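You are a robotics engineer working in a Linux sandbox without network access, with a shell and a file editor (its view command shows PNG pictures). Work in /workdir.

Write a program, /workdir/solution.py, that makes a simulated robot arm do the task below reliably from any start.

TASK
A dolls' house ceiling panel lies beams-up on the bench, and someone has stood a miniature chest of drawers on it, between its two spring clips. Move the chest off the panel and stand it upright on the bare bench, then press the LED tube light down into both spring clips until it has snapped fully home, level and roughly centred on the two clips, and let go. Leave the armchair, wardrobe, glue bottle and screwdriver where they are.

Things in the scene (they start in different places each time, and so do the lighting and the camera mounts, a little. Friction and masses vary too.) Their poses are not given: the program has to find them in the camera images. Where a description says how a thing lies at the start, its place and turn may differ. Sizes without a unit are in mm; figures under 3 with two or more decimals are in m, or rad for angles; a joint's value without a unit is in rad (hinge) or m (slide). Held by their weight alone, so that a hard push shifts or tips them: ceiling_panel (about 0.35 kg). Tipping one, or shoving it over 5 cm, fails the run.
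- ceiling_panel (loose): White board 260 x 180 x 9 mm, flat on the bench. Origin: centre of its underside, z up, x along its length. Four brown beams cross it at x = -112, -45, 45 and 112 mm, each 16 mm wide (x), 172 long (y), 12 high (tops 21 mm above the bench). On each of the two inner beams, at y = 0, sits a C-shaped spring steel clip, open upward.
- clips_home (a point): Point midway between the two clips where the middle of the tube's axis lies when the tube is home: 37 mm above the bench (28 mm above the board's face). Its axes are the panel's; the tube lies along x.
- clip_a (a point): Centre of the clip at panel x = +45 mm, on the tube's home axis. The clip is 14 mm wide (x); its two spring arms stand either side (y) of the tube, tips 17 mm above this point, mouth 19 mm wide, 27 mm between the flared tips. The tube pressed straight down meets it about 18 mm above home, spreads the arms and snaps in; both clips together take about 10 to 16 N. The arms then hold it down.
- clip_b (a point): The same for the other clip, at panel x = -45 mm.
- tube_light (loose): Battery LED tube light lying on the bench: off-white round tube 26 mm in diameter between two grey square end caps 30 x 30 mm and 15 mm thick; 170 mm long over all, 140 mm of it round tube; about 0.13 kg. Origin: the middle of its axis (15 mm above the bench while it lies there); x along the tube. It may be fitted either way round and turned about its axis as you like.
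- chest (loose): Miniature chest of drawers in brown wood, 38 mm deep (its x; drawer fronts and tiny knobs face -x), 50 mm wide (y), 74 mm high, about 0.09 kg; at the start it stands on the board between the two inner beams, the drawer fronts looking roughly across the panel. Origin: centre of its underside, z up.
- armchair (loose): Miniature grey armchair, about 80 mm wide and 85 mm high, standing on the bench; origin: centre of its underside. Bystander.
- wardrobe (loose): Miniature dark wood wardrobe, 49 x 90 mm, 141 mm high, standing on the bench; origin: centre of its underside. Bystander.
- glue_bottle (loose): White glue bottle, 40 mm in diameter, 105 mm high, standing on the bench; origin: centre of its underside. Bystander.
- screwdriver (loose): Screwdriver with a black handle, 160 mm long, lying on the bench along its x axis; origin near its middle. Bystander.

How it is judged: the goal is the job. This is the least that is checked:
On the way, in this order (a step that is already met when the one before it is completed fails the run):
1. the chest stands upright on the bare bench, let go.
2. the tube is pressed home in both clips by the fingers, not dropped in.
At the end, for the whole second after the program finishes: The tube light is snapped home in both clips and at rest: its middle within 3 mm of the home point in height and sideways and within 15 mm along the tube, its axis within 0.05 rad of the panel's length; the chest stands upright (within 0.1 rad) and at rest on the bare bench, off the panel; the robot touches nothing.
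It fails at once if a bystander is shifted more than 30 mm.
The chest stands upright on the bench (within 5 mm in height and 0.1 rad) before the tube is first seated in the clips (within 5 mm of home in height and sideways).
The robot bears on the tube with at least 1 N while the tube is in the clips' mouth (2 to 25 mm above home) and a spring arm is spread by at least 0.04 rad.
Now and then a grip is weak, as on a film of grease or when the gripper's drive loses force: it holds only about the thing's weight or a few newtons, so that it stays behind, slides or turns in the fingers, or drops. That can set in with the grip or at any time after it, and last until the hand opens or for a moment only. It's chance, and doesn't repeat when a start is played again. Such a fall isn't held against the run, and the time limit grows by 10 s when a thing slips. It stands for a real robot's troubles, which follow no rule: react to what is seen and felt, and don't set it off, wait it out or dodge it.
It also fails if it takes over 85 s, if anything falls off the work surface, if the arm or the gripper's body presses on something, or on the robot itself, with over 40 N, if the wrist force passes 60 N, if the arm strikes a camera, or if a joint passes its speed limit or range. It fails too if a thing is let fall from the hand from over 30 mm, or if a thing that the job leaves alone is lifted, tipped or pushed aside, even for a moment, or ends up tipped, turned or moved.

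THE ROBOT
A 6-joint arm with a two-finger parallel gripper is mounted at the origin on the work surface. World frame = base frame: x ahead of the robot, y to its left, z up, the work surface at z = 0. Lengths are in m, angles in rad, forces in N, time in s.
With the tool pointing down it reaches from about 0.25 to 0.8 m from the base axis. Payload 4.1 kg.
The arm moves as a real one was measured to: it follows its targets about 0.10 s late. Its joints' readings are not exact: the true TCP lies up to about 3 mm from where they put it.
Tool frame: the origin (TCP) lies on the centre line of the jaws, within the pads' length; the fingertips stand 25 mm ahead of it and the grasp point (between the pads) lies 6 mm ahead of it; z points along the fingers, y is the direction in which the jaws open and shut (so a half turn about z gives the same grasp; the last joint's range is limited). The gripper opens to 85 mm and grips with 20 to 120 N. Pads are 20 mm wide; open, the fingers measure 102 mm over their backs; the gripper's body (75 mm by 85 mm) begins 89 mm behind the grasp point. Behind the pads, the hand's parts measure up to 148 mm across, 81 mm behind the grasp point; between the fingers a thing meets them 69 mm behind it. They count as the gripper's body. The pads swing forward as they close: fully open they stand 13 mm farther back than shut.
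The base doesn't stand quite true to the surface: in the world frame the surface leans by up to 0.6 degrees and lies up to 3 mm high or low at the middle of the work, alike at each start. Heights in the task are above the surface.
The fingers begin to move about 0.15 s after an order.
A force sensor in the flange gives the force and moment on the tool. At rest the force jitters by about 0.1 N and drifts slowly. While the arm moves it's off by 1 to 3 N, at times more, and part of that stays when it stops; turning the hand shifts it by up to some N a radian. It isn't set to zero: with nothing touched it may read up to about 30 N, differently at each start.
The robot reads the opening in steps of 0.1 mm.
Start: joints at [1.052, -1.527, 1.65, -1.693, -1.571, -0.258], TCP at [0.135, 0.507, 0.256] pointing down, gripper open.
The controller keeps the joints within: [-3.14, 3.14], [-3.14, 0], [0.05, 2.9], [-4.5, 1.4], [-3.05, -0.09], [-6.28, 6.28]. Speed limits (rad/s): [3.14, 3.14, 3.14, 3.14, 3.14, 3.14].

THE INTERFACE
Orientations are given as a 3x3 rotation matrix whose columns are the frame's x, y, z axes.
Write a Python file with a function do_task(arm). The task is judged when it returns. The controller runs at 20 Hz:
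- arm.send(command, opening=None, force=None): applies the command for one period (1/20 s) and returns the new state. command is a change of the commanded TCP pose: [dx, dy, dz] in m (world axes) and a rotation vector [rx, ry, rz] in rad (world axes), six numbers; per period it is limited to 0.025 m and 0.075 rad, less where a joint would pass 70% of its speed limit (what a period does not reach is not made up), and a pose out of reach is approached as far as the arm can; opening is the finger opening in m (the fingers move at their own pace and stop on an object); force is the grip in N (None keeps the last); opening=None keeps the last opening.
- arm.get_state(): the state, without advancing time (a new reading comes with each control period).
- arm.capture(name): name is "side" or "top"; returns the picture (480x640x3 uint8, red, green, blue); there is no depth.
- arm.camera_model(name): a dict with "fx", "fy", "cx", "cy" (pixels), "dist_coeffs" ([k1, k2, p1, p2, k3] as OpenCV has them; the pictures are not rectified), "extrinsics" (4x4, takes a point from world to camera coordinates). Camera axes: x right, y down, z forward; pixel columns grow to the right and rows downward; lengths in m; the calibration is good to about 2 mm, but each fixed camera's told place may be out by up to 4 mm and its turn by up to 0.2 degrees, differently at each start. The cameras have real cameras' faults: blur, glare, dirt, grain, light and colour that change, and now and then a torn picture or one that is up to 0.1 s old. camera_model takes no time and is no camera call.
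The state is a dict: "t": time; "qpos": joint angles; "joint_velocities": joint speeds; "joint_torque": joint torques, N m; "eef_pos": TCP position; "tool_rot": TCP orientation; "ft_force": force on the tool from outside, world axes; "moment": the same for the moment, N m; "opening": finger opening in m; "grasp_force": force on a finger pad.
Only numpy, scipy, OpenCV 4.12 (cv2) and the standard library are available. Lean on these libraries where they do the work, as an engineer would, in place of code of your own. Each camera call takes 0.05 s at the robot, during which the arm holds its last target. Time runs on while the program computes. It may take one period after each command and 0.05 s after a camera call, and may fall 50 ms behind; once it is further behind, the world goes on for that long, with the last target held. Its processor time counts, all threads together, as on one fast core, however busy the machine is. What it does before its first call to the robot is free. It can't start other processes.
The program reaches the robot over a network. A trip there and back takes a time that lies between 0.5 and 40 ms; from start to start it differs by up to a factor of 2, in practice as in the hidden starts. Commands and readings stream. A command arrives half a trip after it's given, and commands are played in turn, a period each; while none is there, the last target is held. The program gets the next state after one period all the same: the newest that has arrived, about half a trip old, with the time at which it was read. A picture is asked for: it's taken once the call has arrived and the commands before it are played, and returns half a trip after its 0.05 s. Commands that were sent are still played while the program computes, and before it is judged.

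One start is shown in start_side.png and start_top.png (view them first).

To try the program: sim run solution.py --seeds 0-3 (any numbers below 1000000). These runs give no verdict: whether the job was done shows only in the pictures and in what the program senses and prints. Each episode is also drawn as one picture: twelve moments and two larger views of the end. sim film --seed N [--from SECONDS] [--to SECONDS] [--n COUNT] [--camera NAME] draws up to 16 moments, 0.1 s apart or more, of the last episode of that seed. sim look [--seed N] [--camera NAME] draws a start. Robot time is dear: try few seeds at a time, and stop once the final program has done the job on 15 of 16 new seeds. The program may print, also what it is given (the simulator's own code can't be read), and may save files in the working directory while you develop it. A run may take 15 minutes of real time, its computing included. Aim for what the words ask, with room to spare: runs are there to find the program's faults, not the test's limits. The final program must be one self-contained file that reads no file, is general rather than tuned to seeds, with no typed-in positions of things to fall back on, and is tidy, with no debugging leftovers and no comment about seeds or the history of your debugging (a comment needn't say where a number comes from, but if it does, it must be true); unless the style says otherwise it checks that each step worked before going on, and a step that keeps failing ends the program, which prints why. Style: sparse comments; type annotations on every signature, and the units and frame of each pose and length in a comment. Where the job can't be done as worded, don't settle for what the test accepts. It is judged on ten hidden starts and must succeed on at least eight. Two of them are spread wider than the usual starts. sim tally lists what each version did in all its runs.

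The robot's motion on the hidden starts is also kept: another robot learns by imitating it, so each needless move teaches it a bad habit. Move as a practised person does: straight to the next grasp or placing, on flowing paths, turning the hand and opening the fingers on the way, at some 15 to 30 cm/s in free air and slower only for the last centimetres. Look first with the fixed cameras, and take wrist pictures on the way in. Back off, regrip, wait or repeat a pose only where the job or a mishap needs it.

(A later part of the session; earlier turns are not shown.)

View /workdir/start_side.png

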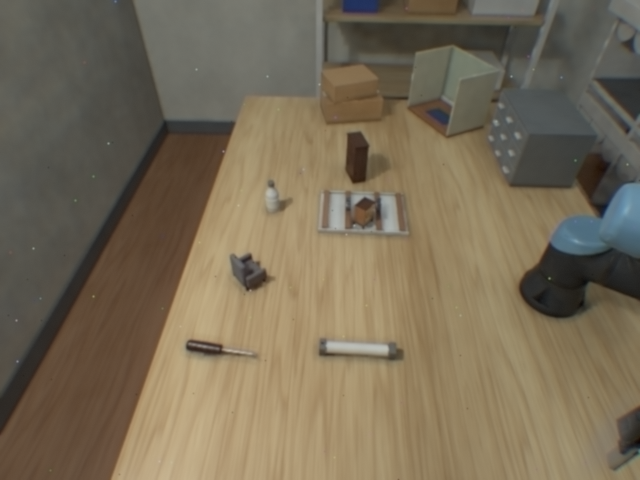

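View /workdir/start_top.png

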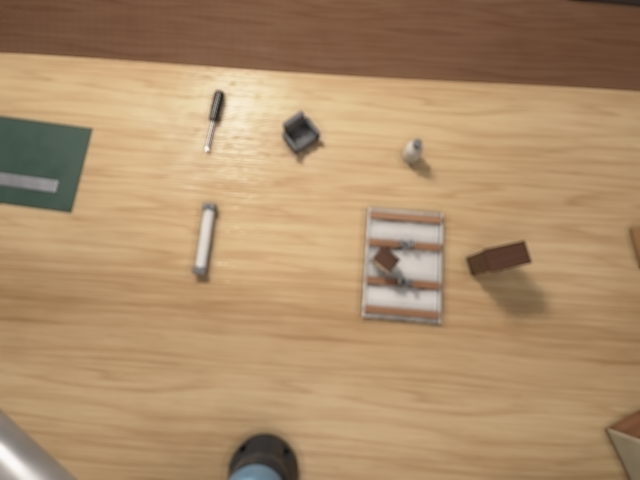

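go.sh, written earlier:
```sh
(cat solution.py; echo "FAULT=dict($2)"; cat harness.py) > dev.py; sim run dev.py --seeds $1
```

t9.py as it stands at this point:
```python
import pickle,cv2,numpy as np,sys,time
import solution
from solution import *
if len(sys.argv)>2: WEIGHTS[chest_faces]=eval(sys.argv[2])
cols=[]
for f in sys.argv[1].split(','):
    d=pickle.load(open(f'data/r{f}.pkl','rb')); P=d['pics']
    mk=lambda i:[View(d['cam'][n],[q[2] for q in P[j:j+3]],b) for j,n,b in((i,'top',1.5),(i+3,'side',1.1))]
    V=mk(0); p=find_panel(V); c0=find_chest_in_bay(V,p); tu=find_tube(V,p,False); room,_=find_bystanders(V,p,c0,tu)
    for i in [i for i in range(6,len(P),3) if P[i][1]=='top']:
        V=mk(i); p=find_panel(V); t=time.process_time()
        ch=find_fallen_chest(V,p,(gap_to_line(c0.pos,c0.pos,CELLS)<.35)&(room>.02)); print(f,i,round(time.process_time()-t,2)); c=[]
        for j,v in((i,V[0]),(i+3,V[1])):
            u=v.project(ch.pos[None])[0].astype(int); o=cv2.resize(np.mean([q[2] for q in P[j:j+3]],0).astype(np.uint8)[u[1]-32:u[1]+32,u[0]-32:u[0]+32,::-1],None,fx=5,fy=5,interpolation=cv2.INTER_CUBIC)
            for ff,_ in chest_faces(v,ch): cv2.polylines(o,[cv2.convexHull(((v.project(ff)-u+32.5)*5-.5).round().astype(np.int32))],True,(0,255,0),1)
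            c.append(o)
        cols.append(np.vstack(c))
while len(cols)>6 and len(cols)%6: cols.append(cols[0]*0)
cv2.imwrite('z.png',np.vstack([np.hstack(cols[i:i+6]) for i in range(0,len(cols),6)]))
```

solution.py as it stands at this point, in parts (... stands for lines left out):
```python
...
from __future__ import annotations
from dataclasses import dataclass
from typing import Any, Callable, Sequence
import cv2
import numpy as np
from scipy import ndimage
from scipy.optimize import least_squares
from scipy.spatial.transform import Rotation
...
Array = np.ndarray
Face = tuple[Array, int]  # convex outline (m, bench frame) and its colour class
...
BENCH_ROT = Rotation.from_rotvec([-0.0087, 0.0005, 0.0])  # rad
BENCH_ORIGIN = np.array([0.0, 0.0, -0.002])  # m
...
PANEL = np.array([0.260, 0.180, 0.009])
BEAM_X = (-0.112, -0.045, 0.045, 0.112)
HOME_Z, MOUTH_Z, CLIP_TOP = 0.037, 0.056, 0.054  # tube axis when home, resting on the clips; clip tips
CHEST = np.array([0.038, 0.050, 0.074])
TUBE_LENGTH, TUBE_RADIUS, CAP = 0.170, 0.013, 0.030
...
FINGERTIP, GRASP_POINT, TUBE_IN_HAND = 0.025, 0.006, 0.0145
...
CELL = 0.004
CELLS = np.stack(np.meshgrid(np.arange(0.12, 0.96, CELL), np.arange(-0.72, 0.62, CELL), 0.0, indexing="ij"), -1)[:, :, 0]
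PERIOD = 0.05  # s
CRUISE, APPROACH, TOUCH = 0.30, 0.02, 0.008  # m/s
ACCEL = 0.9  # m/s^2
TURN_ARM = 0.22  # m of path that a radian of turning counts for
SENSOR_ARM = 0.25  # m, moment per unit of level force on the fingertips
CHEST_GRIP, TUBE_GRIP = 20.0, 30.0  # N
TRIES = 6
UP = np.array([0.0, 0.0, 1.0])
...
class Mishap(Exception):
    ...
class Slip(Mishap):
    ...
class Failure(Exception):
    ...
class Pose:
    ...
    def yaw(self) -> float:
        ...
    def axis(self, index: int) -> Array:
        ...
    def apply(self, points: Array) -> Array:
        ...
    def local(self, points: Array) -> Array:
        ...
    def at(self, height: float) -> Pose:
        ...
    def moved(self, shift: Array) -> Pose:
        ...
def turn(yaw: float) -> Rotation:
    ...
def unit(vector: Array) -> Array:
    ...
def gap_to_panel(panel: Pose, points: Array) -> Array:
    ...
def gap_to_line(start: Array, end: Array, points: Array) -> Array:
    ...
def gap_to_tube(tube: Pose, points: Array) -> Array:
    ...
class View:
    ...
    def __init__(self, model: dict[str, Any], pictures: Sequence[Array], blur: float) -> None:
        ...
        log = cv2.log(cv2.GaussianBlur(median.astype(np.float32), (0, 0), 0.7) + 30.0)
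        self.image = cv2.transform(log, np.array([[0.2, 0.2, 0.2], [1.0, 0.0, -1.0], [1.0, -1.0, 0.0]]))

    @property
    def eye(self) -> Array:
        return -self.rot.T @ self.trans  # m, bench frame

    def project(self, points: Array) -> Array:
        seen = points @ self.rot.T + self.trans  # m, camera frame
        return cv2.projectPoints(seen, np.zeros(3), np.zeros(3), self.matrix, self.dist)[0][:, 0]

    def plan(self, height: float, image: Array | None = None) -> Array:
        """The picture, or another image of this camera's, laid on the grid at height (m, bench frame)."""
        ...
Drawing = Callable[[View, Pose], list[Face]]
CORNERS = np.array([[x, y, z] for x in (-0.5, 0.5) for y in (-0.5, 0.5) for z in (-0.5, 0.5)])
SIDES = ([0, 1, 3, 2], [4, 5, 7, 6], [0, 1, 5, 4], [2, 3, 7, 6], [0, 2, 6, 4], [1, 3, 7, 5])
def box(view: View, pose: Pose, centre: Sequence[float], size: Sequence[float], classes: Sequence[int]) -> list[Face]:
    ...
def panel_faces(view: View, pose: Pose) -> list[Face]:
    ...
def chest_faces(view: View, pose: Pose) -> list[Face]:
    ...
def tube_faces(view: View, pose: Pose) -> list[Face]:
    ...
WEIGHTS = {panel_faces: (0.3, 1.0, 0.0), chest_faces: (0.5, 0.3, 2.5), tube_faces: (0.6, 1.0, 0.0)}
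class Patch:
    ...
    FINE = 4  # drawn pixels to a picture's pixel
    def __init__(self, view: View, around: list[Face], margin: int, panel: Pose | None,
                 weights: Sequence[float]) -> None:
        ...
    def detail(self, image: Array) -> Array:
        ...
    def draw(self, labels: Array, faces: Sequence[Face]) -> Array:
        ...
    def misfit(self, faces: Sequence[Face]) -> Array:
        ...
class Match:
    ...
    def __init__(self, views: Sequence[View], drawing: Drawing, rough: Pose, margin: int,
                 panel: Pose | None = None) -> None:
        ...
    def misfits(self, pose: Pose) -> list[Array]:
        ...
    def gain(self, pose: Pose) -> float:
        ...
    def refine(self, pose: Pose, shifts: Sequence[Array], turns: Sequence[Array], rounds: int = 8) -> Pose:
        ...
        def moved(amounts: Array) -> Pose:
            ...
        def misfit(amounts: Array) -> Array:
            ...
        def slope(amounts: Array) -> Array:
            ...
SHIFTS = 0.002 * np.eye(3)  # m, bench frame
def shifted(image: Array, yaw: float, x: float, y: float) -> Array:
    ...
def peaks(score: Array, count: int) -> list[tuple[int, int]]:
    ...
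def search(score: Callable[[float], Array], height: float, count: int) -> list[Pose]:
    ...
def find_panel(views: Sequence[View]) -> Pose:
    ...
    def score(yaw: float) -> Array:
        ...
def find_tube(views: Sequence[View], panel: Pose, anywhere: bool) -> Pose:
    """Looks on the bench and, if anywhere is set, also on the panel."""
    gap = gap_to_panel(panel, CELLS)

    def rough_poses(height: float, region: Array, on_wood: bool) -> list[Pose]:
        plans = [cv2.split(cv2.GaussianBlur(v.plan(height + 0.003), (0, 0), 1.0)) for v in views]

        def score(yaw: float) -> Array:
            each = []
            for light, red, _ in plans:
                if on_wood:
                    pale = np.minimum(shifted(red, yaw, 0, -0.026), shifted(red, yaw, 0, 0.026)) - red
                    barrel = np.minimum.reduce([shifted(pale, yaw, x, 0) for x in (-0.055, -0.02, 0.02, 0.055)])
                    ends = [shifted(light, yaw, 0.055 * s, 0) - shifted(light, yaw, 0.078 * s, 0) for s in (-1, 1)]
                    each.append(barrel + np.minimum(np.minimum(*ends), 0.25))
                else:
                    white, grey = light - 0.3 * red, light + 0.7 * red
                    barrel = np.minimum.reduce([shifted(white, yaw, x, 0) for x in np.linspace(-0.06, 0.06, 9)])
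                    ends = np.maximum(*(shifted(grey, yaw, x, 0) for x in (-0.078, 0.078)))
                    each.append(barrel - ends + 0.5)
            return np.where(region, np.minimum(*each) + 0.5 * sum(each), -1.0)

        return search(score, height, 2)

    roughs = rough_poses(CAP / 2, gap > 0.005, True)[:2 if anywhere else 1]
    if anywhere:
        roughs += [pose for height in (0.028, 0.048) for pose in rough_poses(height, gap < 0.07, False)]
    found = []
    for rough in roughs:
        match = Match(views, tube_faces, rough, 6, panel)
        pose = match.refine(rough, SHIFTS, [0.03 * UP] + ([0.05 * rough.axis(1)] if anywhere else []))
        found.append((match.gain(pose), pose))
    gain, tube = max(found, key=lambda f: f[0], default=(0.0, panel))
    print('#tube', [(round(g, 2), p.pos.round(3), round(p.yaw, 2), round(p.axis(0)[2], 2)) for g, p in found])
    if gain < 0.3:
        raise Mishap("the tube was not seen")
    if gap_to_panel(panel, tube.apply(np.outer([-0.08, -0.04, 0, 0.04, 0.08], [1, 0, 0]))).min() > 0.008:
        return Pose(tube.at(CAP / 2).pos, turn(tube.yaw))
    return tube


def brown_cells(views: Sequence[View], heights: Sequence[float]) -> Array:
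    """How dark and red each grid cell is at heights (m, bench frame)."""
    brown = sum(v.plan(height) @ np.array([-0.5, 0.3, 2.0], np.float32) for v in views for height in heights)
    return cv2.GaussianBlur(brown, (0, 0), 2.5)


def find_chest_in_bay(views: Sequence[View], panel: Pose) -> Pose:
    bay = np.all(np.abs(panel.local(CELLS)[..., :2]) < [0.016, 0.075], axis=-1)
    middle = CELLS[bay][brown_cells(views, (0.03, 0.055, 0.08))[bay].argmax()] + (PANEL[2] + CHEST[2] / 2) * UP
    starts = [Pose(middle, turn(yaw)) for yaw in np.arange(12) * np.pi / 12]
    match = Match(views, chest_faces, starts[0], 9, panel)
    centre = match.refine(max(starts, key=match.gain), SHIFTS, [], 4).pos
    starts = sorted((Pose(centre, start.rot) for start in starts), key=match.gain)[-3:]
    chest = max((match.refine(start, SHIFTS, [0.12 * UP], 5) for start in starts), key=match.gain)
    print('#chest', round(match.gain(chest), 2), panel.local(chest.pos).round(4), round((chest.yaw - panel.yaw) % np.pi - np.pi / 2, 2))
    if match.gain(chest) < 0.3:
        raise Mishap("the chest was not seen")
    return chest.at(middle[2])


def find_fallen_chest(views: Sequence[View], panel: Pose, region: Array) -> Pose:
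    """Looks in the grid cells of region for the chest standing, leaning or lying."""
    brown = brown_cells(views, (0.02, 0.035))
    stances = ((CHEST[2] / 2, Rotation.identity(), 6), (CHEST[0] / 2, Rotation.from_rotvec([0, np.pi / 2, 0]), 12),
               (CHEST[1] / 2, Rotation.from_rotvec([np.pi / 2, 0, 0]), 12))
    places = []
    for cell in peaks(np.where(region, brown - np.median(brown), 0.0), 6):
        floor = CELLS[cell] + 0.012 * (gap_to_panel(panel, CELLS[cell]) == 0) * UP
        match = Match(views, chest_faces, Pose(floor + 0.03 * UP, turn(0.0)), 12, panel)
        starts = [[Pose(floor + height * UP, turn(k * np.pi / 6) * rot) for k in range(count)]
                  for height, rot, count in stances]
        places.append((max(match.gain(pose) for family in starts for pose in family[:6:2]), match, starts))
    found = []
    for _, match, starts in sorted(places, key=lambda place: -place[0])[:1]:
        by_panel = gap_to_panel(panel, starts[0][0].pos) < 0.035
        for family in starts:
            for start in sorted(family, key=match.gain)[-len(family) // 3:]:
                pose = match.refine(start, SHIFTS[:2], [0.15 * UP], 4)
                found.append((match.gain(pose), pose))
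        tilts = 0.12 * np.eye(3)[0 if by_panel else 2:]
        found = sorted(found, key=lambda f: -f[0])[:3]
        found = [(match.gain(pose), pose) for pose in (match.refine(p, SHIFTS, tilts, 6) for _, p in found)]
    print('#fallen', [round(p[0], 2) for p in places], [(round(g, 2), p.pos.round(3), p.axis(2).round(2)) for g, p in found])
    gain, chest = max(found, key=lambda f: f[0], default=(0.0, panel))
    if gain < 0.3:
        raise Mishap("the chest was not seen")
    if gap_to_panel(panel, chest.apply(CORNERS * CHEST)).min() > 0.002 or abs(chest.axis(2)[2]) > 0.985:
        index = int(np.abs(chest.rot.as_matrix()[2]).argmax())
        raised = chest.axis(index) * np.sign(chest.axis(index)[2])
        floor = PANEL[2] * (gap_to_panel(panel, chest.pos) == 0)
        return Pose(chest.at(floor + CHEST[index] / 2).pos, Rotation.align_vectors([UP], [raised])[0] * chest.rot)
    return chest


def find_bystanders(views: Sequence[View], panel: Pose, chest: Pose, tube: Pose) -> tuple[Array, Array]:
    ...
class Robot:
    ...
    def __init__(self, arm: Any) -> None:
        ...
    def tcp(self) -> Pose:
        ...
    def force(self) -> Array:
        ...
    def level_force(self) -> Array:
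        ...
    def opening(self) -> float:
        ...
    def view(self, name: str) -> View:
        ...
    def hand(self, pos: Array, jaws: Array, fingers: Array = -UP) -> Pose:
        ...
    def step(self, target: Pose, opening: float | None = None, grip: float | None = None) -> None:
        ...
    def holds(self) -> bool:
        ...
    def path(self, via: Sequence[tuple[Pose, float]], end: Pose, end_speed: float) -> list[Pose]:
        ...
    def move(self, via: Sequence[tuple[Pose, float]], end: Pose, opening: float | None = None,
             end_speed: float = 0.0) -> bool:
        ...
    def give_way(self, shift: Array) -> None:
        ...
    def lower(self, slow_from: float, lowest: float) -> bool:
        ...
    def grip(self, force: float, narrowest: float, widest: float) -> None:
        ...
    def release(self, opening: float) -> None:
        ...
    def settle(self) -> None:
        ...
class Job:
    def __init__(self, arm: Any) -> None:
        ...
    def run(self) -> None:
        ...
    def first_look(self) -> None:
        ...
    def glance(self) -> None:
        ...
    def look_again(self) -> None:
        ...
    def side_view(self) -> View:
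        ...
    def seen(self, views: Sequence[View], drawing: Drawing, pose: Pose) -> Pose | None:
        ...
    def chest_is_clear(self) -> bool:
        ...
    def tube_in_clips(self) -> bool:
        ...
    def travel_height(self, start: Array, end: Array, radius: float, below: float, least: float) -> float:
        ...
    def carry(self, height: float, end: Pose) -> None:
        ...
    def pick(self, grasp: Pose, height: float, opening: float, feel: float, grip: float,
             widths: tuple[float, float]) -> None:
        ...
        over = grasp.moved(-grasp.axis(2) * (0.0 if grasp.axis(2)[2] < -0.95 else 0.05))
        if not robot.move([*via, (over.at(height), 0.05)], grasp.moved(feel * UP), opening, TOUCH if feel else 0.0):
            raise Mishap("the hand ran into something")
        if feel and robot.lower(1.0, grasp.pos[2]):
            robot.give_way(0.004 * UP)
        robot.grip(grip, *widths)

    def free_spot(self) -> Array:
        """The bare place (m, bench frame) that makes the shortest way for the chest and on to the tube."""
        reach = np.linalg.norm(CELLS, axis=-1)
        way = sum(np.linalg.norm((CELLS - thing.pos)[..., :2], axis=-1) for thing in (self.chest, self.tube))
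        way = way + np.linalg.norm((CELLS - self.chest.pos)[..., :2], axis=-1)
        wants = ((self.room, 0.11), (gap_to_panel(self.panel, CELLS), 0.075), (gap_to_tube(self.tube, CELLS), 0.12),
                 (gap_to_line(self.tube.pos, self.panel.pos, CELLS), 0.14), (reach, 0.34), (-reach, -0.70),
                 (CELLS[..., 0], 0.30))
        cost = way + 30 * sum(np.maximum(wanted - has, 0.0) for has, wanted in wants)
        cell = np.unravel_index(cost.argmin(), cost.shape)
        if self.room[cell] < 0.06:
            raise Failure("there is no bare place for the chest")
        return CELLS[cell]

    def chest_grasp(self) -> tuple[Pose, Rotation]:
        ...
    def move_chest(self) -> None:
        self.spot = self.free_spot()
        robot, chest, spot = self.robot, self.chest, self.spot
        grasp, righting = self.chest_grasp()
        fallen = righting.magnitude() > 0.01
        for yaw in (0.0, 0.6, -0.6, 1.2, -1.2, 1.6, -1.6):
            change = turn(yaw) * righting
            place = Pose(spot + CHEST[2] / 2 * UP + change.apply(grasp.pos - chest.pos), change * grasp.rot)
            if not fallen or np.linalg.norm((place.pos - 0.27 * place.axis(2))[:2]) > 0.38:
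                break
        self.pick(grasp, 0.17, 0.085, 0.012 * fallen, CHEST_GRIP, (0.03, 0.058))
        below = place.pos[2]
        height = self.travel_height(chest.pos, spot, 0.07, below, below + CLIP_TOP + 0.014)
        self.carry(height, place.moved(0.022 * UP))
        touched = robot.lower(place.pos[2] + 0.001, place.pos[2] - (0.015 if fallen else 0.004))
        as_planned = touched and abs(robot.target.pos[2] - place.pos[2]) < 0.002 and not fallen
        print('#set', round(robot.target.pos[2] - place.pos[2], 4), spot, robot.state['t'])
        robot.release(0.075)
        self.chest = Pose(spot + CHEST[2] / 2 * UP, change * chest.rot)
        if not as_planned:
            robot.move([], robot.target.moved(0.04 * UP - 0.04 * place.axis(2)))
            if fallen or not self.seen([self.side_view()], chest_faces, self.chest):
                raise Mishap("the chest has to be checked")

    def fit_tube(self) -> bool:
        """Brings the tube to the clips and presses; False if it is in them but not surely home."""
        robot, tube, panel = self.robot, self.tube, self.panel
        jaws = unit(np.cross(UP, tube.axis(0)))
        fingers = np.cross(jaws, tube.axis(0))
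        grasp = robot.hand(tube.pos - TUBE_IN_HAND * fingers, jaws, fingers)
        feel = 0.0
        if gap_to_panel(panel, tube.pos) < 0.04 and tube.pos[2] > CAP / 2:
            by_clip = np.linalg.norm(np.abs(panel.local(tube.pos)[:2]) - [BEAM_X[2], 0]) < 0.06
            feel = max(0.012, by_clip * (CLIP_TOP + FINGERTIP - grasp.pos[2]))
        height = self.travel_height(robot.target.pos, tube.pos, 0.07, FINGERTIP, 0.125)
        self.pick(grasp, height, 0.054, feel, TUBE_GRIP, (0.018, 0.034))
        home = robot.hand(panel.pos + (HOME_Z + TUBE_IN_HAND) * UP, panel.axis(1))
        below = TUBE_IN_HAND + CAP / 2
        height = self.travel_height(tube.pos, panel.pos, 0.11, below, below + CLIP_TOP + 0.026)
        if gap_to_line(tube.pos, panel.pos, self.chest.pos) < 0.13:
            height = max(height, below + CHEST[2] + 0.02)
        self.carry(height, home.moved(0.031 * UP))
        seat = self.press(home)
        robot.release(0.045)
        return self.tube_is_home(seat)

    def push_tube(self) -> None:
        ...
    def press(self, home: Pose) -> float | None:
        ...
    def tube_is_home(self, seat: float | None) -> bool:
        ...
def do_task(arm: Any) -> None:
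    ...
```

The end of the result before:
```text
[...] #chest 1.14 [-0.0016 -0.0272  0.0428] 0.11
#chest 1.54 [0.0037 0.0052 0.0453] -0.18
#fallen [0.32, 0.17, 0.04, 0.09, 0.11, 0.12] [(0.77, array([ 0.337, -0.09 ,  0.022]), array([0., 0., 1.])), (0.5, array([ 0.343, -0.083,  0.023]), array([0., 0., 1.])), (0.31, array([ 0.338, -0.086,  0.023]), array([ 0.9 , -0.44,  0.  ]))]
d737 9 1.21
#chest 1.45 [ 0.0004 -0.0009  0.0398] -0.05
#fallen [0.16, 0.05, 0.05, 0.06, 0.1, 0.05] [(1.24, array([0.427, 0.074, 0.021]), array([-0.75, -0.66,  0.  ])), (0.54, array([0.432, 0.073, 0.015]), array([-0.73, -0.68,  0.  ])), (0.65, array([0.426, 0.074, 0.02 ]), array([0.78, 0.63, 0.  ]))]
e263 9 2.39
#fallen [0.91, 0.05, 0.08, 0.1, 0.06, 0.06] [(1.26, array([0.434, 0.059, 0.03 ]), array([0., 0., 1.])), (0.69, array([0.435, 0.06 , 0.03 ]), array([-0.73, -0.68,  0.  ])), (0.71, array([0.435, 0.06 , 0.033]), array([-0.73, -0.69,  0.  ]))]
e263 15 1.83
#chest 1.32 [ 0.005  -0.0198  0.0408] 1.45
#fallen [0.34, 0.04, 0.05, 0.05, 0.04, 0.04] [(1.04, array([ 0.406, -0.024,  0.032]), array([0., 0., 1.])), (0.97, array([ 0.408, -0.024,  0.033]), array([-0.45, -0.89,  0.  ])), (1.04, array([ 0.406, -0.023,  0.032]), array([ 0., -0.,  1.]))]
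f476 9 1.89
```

```bash
cd /workdir; cat > t10.py <<'E'
import pickle,cv2,numpy as np,sys,time
from solution import *
d=pickle.load(open('data/rd737.pkl','rb')); P=d['pics']
V=[View(d['cam'][n],[q[2] for q in P[j:j+3]],b) for j,n,b in((9,'top',1.5),(12,'side',1.1))]
p=find_panel(V)
r=Pose(np.array([.337,-.095,.024]),turn(np.pi)*Rotation.from_rotvec([np.pi/2,0,0]))
m=Match(V,chest_faces,r,12,p); q=m.refine(r,SHIFTS,[.1*UP],12); print(q.pos,q.axis(2),m.gain(r),m.gain(q),[x@x for x in m.misfits(q)])
for z in (.024,.018,.012,.006): 
    q=m.refine(r.at(z),SHIFTS[:2],[.1*UP],12); print(q.pos,m.gain(q))
o=[]
for v in V:
    u=v.project(r.pos[None])[0].astype(int); c=v.image[u[1]-32:u[1]+32,u[0]-32:u[0]+32]*WEIGHTS[chest_faces]
    o.append(np.hstack([c[...,i]-np.median(c[...,i]) for i in range(3)]))
cv2.imwrite('z.png',cv2.resize(np.clip(128+np.vstack(o)*300,0,255).astype(np.uint8),None,fx=5,fy=5))
E
python3 t10.py
```

View /workdir/z.png

```text
[ 0.33851196 -0.10087496  0.02063841] [-1.37668377e-01  9.90478378e-01  1.64798730e-16] 0.5595284780841199 1.1729591985613828 [np.float64(0.2794478323033849), np.float64(0.34267296093641236)]
[ 0.33851394 -0.10036635  0.024     ] 1.124480899855818
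[ 0.33841321 -0.10134133  0.018     ] 1.1447175899835655
[ 0.33829175 -0.10203378  0.012     ] 0.939138257677993
[ 0.33843101 -0.10155402  0.006     ] 0.7723503831572696
```

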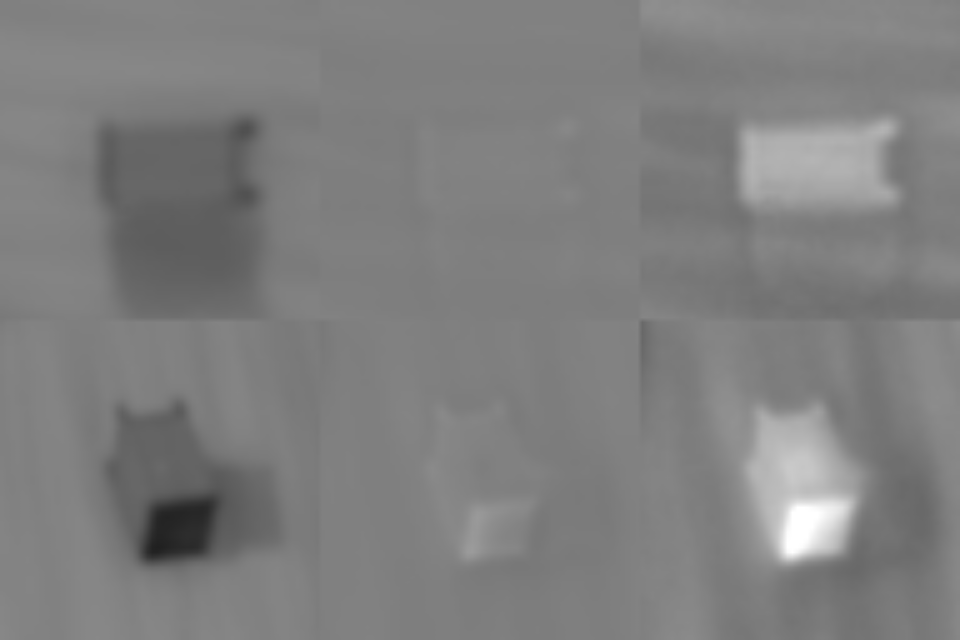

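```bash
cd /workdir; python3 - <<'E'
s=open('solution.py').read()
def rep(a,b,n=1):
    global s
    assert s.count(a)==n,(a,s.count(a))
    s=s.replace(a,b)
def between(a,b,new):
    global s
    i=s.index(a); j=s.index(b,i); s=s[:i]+new+s[j:]
between("def brown_cells","def find_chest_in_bay","")
rep('''    middle = CELLS[bay][brown_cells(views, (0.03, 0.055, 0.08))[bay].argmax()] + (PANEL[2] + CHEST[2] / 2) * UP
''','''    brown = sum(v.plan(height) @ np.float32([-0.5, 0.3, 2.0]) for v in views for height in (0.03, 0.055, 0.08))
    middle = CELLS[bay][cv2.GaussianBlur(brown, (0, 0), 2.5)[bay].argmax()] + (PANEL[2] + CHEST[2] / 2) * UP
''')
between("    brown = brown_cells(views, (0.02","    if gain < 0.3:\n        raise Mishap(\"the chest was not seen\")\n    if gap",'''    redder = [[cv2.GaussianBlur(v.plan(height)[..., 2], (0, 0), 1.0) for v in views] for height in (0.01, 0.025, 0.04)]
    solid = sum(np.minimum(*(np.clip(plan - np.median(plan), 0.0, 0.07) for plan in pair)) for pair in redder)
    stances = ((CHEST[2] / 2, Rotation.identity(), 6), (CHEST[0] / 2, Rotation.from_rotvec([0, np.pi / 2, 0]), 12),
               (CHEST[1] / 2, Rotation.from_rotvec([np.pi / 2, 0, 0]), 12))
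    found = []
    for cell in peaks(np.where(region, cv2.GaussianBlur(solid, (0, 0), 3.5), 0.0), 3):
        gap = gap_to_panel(panel, CELLS[cell])
        floor = CELLS[cell] + 0.014 * (gap == 0) * UP
        match = Match(views, chest_faces, Pose(floor + 0.03 * UP, turn(0.0)), 12, panel)
        poses = []
        for height, rot, count in stances:
            starts = sorted((Pose(floor + height * UP, turn(k * np.pi / 6) * rot) for k in range(count)), key=match.gain)
            poses += [match.refine(start, SHIFTS[:2], [0.15 * UP], 4) for start in starts[-count // 3:]]
        turns = 0.12 * np.eye(3)[0 if gap < 0.035 else 2:]
        for start in sorted(poses, key=match.gain)[-3:]:
            pose = match.refine(start, SHIFTS, turns, 6)
            for way_round in (pose, Pose(pose.pos, turn(np.pi) * pose.rot)):
                way_round = match.refine(way_round, SHIFTS, turns[-1:], 3)
                sunk = max(start.pos[2] - way_round.pos[2] - 0.010, 0.0)  # m
                found.append((match.gain(way_round) - 40 * sunk, way_round))
        if max(gain for gain, _ in found) > 0.6:
            break
    print('#fallen', [(round(g, 2), p.pos.round(3).tolist(), p.axis(2).round(2).tolist()) for g, p in sorted(found, key=lambda f: -f[0])[:4]])
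    gain, chest = max(found, key=lambda f: f[0], default=(0.0, panel))
''')
rep("[(round(g, 2), p.pos.round(3), round(p.yaw, 2), round(p.axis(0)[2], 2)) for g, p in found]","[(round(g, 2), p.pos.round(3).tolist(), round(p.yaw, 2), round(float(p.axis(0)[2]), 2)) for g, p in sorted(found, key=lambda f: -f[0])[:2]]")
open('solution.py','w').write(s)
E
export OMP_NUM_THREADS=1; python3 t9.py d737,e263,f476 | grep -v "#[tc]";  ./go.sh 7 "weak=[(1,17,0.008,2)],tag='d'";./go.sh 6 "weak=[(1,9,0.008,2)],tag='g'"; ./go.sh 1 "weak=[(1,12,0.008,2)],tag='h'"
```

```text
#fallen [(1.2, [0.339, -0.101, 0.021], [-0.14, 0.99, 0.0]), (1.2, [0.338, -0.101, 0.021], [-0.14, 0.99, 0.0]), (1.19, [0.338, -0.101, 0.019], [-0.13, 0.99, 0.0]), (0.96, [0.338, -0.097, 0.017], [0.13, -0.99, 0.0])]
d737 9 1.2
#fallen [(1.27, [0.427, 0.074, 0.021], [-0.75, -0.66, 0.0]), (1.27, [0.427, 0.074, 0.021], [-0.75, -0.66, 0.0]), (1.25, [0.426, 0.072, 0.019], [-0.74, -0.67, 0.0]), (0.88, [0.423, 0.07, 0.02], [0.75, 0.66, 0.0])]
e263 9 2.66
#fallen [(1.26, [0.434, 0.059, 0.03], [0.0, 0.0, 1.0]), (1.26, [0.434, 0.059, 0.03], [0.0, 0.0, 1.0]), (0.7, [0.436, 0.06, 0.033], [-0.72, -0.69, 0.0]), (0.7, [0.435, 0.06, 0.033], [-0.72, -0.69, 0.0])]
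e263 15 2.14
#fallen [(1.0, [0.406, -0.024, 0.032], [0.0, 0.0, 1.0]), (1.0, [0.406, -0.024, 0.032], [0.0, 0.0, 1.0]), (0.93, [0.408, -0.024, 0.032], [-0.45, -0.89, 0.0]), (0.93, [0.408, -0.024, 0.033], [-0.46, -0.89, 0.0])]
f476 9 3.84
seed 7: ran (35.88 s, 5.88 s of it while the program computed)
  peaks (forces smoothed over 0.04 s; joint_speed as a share of its limit): {'wrist_N': 13.26, 'joint_speed': 0.47}
  printed:
    #tube [(1.61, [0.404, 0.262, 0.013], -1.4, -0.0)]
    #chest 1.54 [0.0037 0.0052 0.0453] -0.18
    Mishap: it slipped out of the fingers
    #seen -0.09 [-0.0083  0.0069  0.    ] 0.05
    #tube [(1.7, [0.404, 0.263, 0.01], -1.41, -0.01), (0.17, [0.623, -0.273, 0.015], 1.4, 0.1)]
    #seen -0.13 [-0.0082  0.0018  0.    ] 0.03
    #fallen [(1.19, [0.32, -0.117, 0.021], [-0.84, 0.54, 0.0]), (1.13, [0.319, -0.117, 0.02], [-0.86, 0.52, 0.0]), (0.82, [0.315, -0.115, 0.02], [0.86, -0.51, 0.0]), (0.77, [0.319, -0.12, 0.019], [-0.88, 0.47, 0.0])]
    #set 0.001 [ 0.32  -0.116  0.   ] 19.4833
    Mishap: the chest has to be checked
    #tube [(1.7, [0.404, 0.262, 0.01], -1.41, -0.01), (0.17, [0.623, -0.273, 0.014], 1.4, 0.1)]
    #seen 1.16 [-0.0007 -0.0028  0.    ] 0.02
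    #press True -0.0002 13.5 0.0025 11.9 33.05
    #check 0.68 [-0.0026  0.      0.0368] -0.007
    log d737 grip dips at [6.4]
seed 7 drawn, picture: /workdir/pics/film_32_7.png
1 run
seed 6: ran (33.63 s, 23.67 s of it while the program computed)
  peaks (forces smoothed over 0.04 s; joint_speed as a share of its limit): {'wrist_N': 5.31, 'joint_speed': 0.21}
  printed:
    #tube [(1.59, [0.653, -0.239, 0.014], -1.49, -0.0)]
    #chest 0.95 [0.0055 0.0106 0.0381] -0.34
    Mishap: it slipped out of the fingers
    #seen 0.12 [-0.0044 -0.0007  0.    ] 0.23
    #tube [(1.58, [0.653, -0.239, 0.014], -1.5, 0.03), (0.13, [0.903, 0.339, 0.003], 0.95, 0.1)]
    #seen 0.39 [-0.008  -0.0013  0.    ] 0.13
    #fallen [(0.12, [0.297, -0.039, 0.052], [-0.0, 1.0, 0.0]), (0.12, [0.337, 0.206, 0.017], [1.0, -0.02, 0.0]), (0.12, [0.297, -0.04, 0.053], [0.02, -1.0, 0.0]), (0.11, [0.287, 0.134, 0.033], [0.0, 0.0, 1.0])]
    Mishap: the chest was not seen
    #tube [(1.61, [0.653, -0.239, 0.014], -1.5, 0.03), (0.13, [0.9, 0.336, 0.005], 0.91, 0.0)]
    #seen 0.39 [-0.0084 -0.0012  0.    ] 0.13
    #fallen [(0.14, [0.335, 0.199, 0.012], [1.0, 0.0, 0.0]), (0.12, [0.291, 0.151, 0.025], [-0.19, -0.98, 0.0]), (0.12, [0.29, 0.15, 0.021], [-0.19, -0.98, 0.0]), (0.12, [0.337, 0.199, 0.019], [-1.0, 0.05, 0.0])]
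    Mishap: the chest was not seen
    #tube [(1.59, [0.653, -0.239, 0.014], -1.5, 0.04), (0.14, [0.903, 0.339, 0.003], 0.94, 0.04)]
    #seen 0.38 [-0.0083 -0.0009  0.    ] 0.11
    #fallen [(0.14, [0.278, 0.141, 0.019], [0.21, -0.98, 0.0]), (0.13, [0.279, 0.142, 0.021], [0.26, -0.97, 0.0]), (0.13, [0.28, 0.14, 0.021], [-0.31, 0.95, 0.0]), (0.13, [0.28, 0.138, 0.025], [0.2, -0.98, 0.0])]
    Mishap: the chest was not seen
    #tube [(1.62, [0.653, -0.24, 0.013], -1.5, 0.04), (0.13, [0.901, 0.335, 0.005], 0.91, 0.0)]
    #seen 0.41 [-0.0088 -0.0009  0.    ] 0.12
    #fallen [(0.14, [0.281, 0.264, 0.043], [0.0, 0.0, 1.0]), (0.14, [0.281, 0.264, 0.043], [0.0, 0.0, 1.0]), (0.13, [0.336, 0.219, 0.016], [1.0, -0.02, 0.0]), (0.11, [0.337, 0.22, 0.019], [-1.0, 0.04, 0.0])]
    Mishap: the chest was not seen
    #tube [(1.62, [0.653, -0.239, 0.014], -1.5, 0.03), (0.11, [0.899, 0.335, 0.014], 0.95, 0.0)]
    #seen 0.35 [-0.0083 -0.0016  0.    ] 0.13
    #fallen [(0.19, [0.274, 0.239, 0.026], [-0.06, 1.0, 0.0]), (0.19, [0.274, 0.239, 0.027], [-0.06, 1.0, 0.0]), (0.18, [0.274, 0.238, 0.027], [0.07, -1.0, 0.0]), (0.18, [0.274, 0.238, 0.027], [0.07, -1.0, 0.0])]
    Mishap: the chest was not seen
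    Stopped: the job was not done in 6 tries
    log g576 grip dips at [4.9]
seed 6 drawn, picture: /workdir/pics/film_33_6.png
1 run
seed 1: ran (22.64 s, 4.13 s of it while the program computed)
  peaks (forces smoothed over 0.04 s; joint_speed as a share of its limit): {'wrist_N': 13.59, 'joint_speed': 0.32}
  printed:
    #tube [(1.74, [0.404, 0.198, 0.02], -0.33, -0.0)]
    #chest 1.45 [ 0.0038 -0.0029  0.0484] -0.17
    Mishap: it slipped out of the fingers
    #seen -0.16 [0.0075 0.0065 0.    ] 0.19
    #tube [(1.59, [0.404, 0.197, 0.019], -0.34, 0.0), (0.18, [0.496, -0.211, 0.013], -1.22, -0.05)]
    #seen -0.64 [-0.003   0.0026  0.    ] 0.24
    #fallen [(1.5, [0.364, -0.116, 0.029], [0.0, 0.0, 1.0]), (1.5, [0.364, -0.116, 0.029], [0.0, 0.0, 1.0]), (1.5, [0.364, -0.116, 0.029], [0.0, 0.0, 1.0]), (1.5, [0.364, -0.116, 0.029], [0.0, 0.0, 1.0])]
    #press True -0.0001 13.8 -0.0011 12.2 19.65
    #check 0.72 [-0.0009  0.      0.0332] 0.007
    log h124 grip dips at [6.2]
seed 1 drawn, picture: /workdir/pics/film_34_1.png
1 run
```

```bash
cd /workdir; cat > t10.py <<'E'
import pickle,cv2,numpy as np,sys,time
from solution import *
d=pickle.load(open('data/rg576.pkl','rb')); P=d['pics']
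V=[View(d['cam'][n],[q[2] for q in P[j:j+3]],b) for j,n,b in((9,'top',1.5),(12,'side',1.1))]
p=find_panel(V)
o=[]
for v,j in zip(V,(9,12)):
    u=v.project(p.pos[None])[0].astype(int); sl=np.s_[u[1]-80:u[1]+50,u[0]-65:u[0]+65]; c=v.image[sl]*WEIGHTS[chest_faces]
    g=np.clip(128+300*np.hstack([c[...,i]-np.median(c[...,i]) for i in (0,2)]),0,255).astype(np.uint8)
    o.append(np.hstack([P[j][2][sl][...,::-1],np.dstack([g]*3)]))
cv2.imwrite('z.png',cv2.resize(np.vstack(o),None,fx=4,fy=4))
E
python3 t10.py
```

View /workdir/z.png

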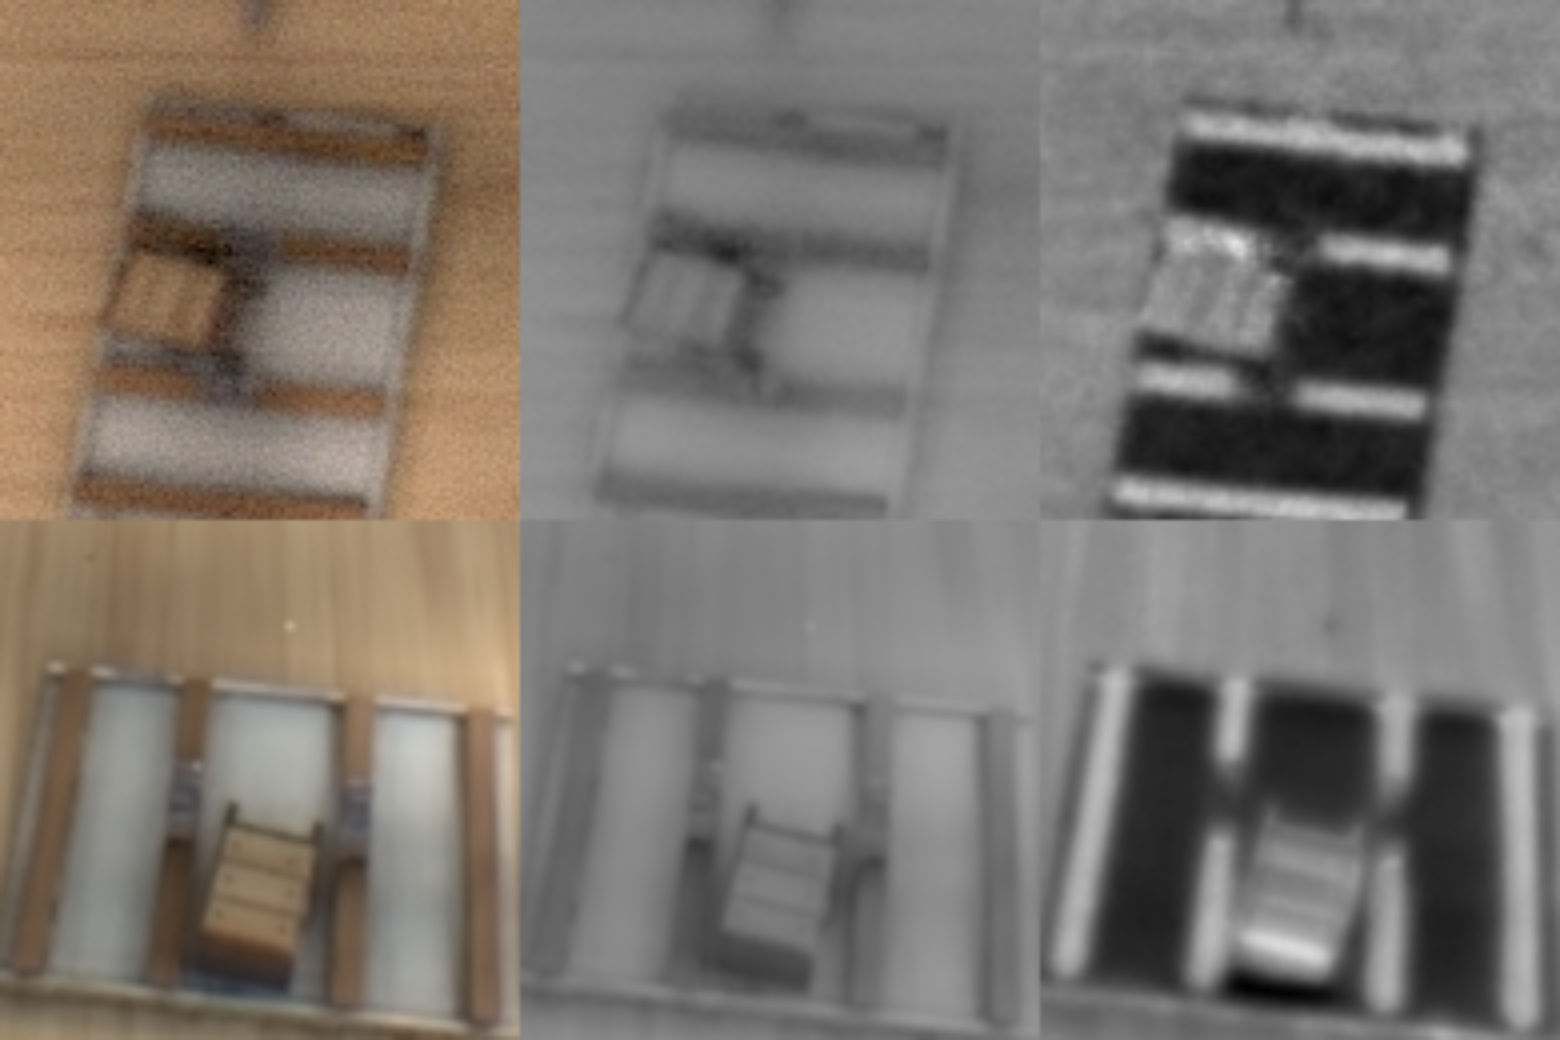

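```bash
cd /workdir; python3 - <<'E'
s=open('solution.py').read()
def rep(a,b,n=1):
    global s
    assert s.count(a)==n,(a,s.count(a))
    s=s.replace(a,b)
def between(a,b,new):
    global s
    i=s.index(a); j=s.index(b,i); s=s[:i]+new+s[j:]
rep('''    def project(self''','''    def oddness(self) -> Array:
        """How far each pixel's colour is from that of its wider surroundings."""
        coarse = ndimage.median_filter(cv2.resize(self.image, (80, 60), interpolation=cv2.INTER_AREA), (11, 11, 1))
        change = cv2.GaussianBlur(self.image - cv2.resize(coarse, self.image.shape[1::-1]), (0, 0), 1.2)
        return np.hypot(change[..., 0], change[..., 1])

    def project(self''')
between("    odd = []\n","    unknown =","    odd = [view.oddness() for view in views]\n")
rep('''def find_fallen_chest''','''def chest_cells(views: Sequence[View], panel: Pose, region: Array) -> list[Array]:
    """Places in region (m, bench frame) where both cameras see something solid and brown."""
    gap, odd = gap_to_panel(panel, CELLS), [view.oddness() for view in views]
    on_bench = on_board = np.zeros(gap.shape)
    for height in (0.012, 0.025, 0.04):
        reds = [cv2.GaussianBlur(v.plan(height)[..., 2], (0, 0), 1.0) for v in views]
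        on_bench = on_bench + np.minimum(*(np.clip((red - np.median(red)) / 0.07, 0, 1)
                                           + 0.5 * np.clip(v.plan(height + 0.01, o) / 0.15, 0, 1)
                                           for v, red, o in zip(views, reds, odd)))
        on_board = on_board + np.minimum(*(np.clip((red - np.percentile(red[gap == 0], 30)) / 0.12, 0, 1) for red in reds))
    cues = (on_bench * (gap > 0), ndimage.grey_opening(on_board * (gap == 0), 6))
    return [CELLS[cell] for cue in cues for cell in peaks(cv2.GaussianBlur(cue, (0, 0), 3.5) * region, 2)]


def find_fallen_chest''')
between("    redder = [[","    stances =","")
between("    found = []\n    for cell in peaks(np.where(region, cv2","        poses = []",'''    places = []
    for cell in chest_cells(views, panel, region):
        floor = cell + 0.012 * (gap_to_panel(panel, cell) == 0) * UP
        match = Match(views, chest_faces, Pose(floor + 0.03 * UP, turn(0.0)), 12, panel)
        promise = max(match.gain(Pose(floor + height * UP, turn(yaw) * rot))
                      for height, rot, _ in stances for yaw in (0.0, 1.05, 2.1))
        places.append((promise, floor, match))
    found = []
    for _, floor, match in sorted(places, key=lambda place: -place[0])[:2]:
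        by_panel = gap_to_panel(panel, floor) < 0.035
''')
rep("[0 if gap < 0.035 else 2:]","[0 if by_panel else 2:]")
rep("""                sunk = max(start.pos[2] - way_round.pos[2] - 0.010, 0.0)  # m
                found.append((match.gain(way_round) - 40 * sunk, way_round))""","""                rise = way_round.pos[2] - start.pos[2]  # m
                adrift = max(-rise - 0.010, 0.0 if by_panel else rise - 0.004, 0.0)  # m
                found.append((match.gain(way_round) - 40 * adrift, way_round))""")
between("    def pick(","    def free_spot",'''    def pick(self, grasp: Pose, height: float, opening: float, unsure: bool, grip: float,
             widths: tuple[float, float]) -> None:
        """Grips at the TCP pose grasp, coming from height (m); if unsure, the fingers feel their way down."""
        robot = self.robot
        feel = 0.0  # m
        if unsure:
            by_clip = np.linalg.norm(np.abs(self.panel.local(grasp.pos)[:2]) - [BEAM_X[2], 0]) < 0.065
            feel = max(0.012, by_clip * (CLIP_TOP + FINGERTIP - grasp.pos[2]))
        via = [(robot.target.at(height), 0.02)] if robot.target.pos[2] < height - 0.02 else []
        if not robot.move([*via, (grasp.at(height), 0.05)], grasp.moved(feel * UP), opening, TOUCH * unsure):
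            raise Mishap("the hand ran into something")
        if unsure and robot.lower(np.inf, grasp.pos[2]):
            robot.give_way(0.004 * UP)
        robot.grip(grip, *widths)

''')
rep("self.pick(grasp, 0.17, 0.085, 0.012 * fallen, CHEST_GRIP","self.pick(grasp, 0.17, 0.074 if fallen else 0.085, fallen, CHEST_GRIP")
between("        feel = 0.0\n        if gap_to_panel(panel, tube.pos)","        height = self.travel_height(robot.target.pos","")
rep("self.pick(grasp, height, 0.054, feel, TUBE_GRIP","self.pick(grasp, height, 0.054, tube.pos[2] != CAP / 2, TUBE_GRIP")
open('solution.py','w').write(s)
E
export OMP_NUM_THREADS=1; sed -i "s/if P\[i\]\[1\]=='top'\]:/if P[i][1]=='top'][:2]:/" t9.py; python3 t9.py d737,e263,f476,g576,h124 | grep -v "#[tc]"
```

View /workdir/z.png

```text
#fallen [(1.19, [0.32, -0.117, 0.02], [-0.84, 0.54, 0.0]), (1.13, [0.319, -0.118, 0.02], [-0.86, 0.51, 0.0]), (0.82, [0.315, -0.115, 0.02], [0.86, -0.51, 0.0]), (0.76, [0.319, -0.121, 0.018], [-0.87, 0.49, 0.0])]
d737 9 1.48
#fallen [(1.17, [0.319, -0.12, 0.032], [0.0, 0.0, 1.0]), (1.17, [0.319, -0.12, 0.032], [0.0, 0.0, 1.0]), (1.17, [0.319, -0.12, 0.032], [0.0, 0.0, 1.0]), (1.17, [0.319, -0.12, 0.032], [0.0, 0.0, 1.0])]
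d737 15 1.5
#fallen [(1.28, [0.427, 0.074, 0.021], [-0.75, -0.66, 0.0]), (1.27, [0.426, 0.072, 0.019], [-0.74, -0.67, 0.0]), (1.26, [0.426, 0.072, 0.019], [-0.74, -0.67, 0.0]), (0.88, [0.423, 0.071, 0.021], [0.75, 0.67, 0.0])]
e263 9 2.72
#fallen [(1.27, [0.434, 0.059, 0.03], [0.0, 0.0, 1.0]), (1.27, [0.434, 0.059, 0.03], [0.0, 0.0, 1.0]), (np.float64(0.56), [0.436, 0.06, 0.033], [-0.72, -0.69, 0.0]), (np.float64(0.51), [0.435, 0.061, 0.034], [-0.73, -0.68, 0.0])]
e263 15 1.93
#fallen [(1.02, [0.406, -0.024, 0.032], [0.0, 0.0, 1.0]), (1.02, [0.406, -0.024, 0.032], [0.0, 0.0, 1.0]), (np.float64(0.87), [0.408, -0.024, 0.031], [-0.45, -0.89, 0.0]), (np.float64(0.85), [0.408, -0.024, 0.032], [-0.46, -0.89, 0.0])]
f476 9 1.79
#fallen [(0.62, [0.533, 0.303, 0.027], [0.22, 0.98, -0.04]), (0.59, [0.535, 0.309, 0.026], [-0.22, -0.98, -0.05]), (0.58, [0.534, 0.31, 0.028], [-0.18, -0.98, -0.04]), (0.53, [0.534, 0.307, 0.029], [-0.22, -0.98, -0.04])]
g576 9 3.67
#fallen [(0.65, [0.533, 0.303, 0.028], [0.25, 0.97, -0.06]), (0.61, [0.534, 0.309, 0.028], [-0.25, -0.97, -0.03]), (0.59, [0.534, 0.31, 0.028], [-0.2, -0.98, -0.03]), (0.51, [0.533, 0.306, 0.026], [0.24, 0.97, -0.03])]
g576 15 3.65
#fallen [(1.5, [0.364, -0.116, 0.029], [0.0, 0.0, 1.0]), (1.5, [0.364, -0.116, 0.029], [0.0, 0.0, 1.0]), (1.5, [0.364, -0.116, 0.029], [0.0, 0.0, 1.0]), (1.5, [0.364, -0.116, 0.029], [0.0, 0.0, 1.0])]
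h124 9 1.78
```

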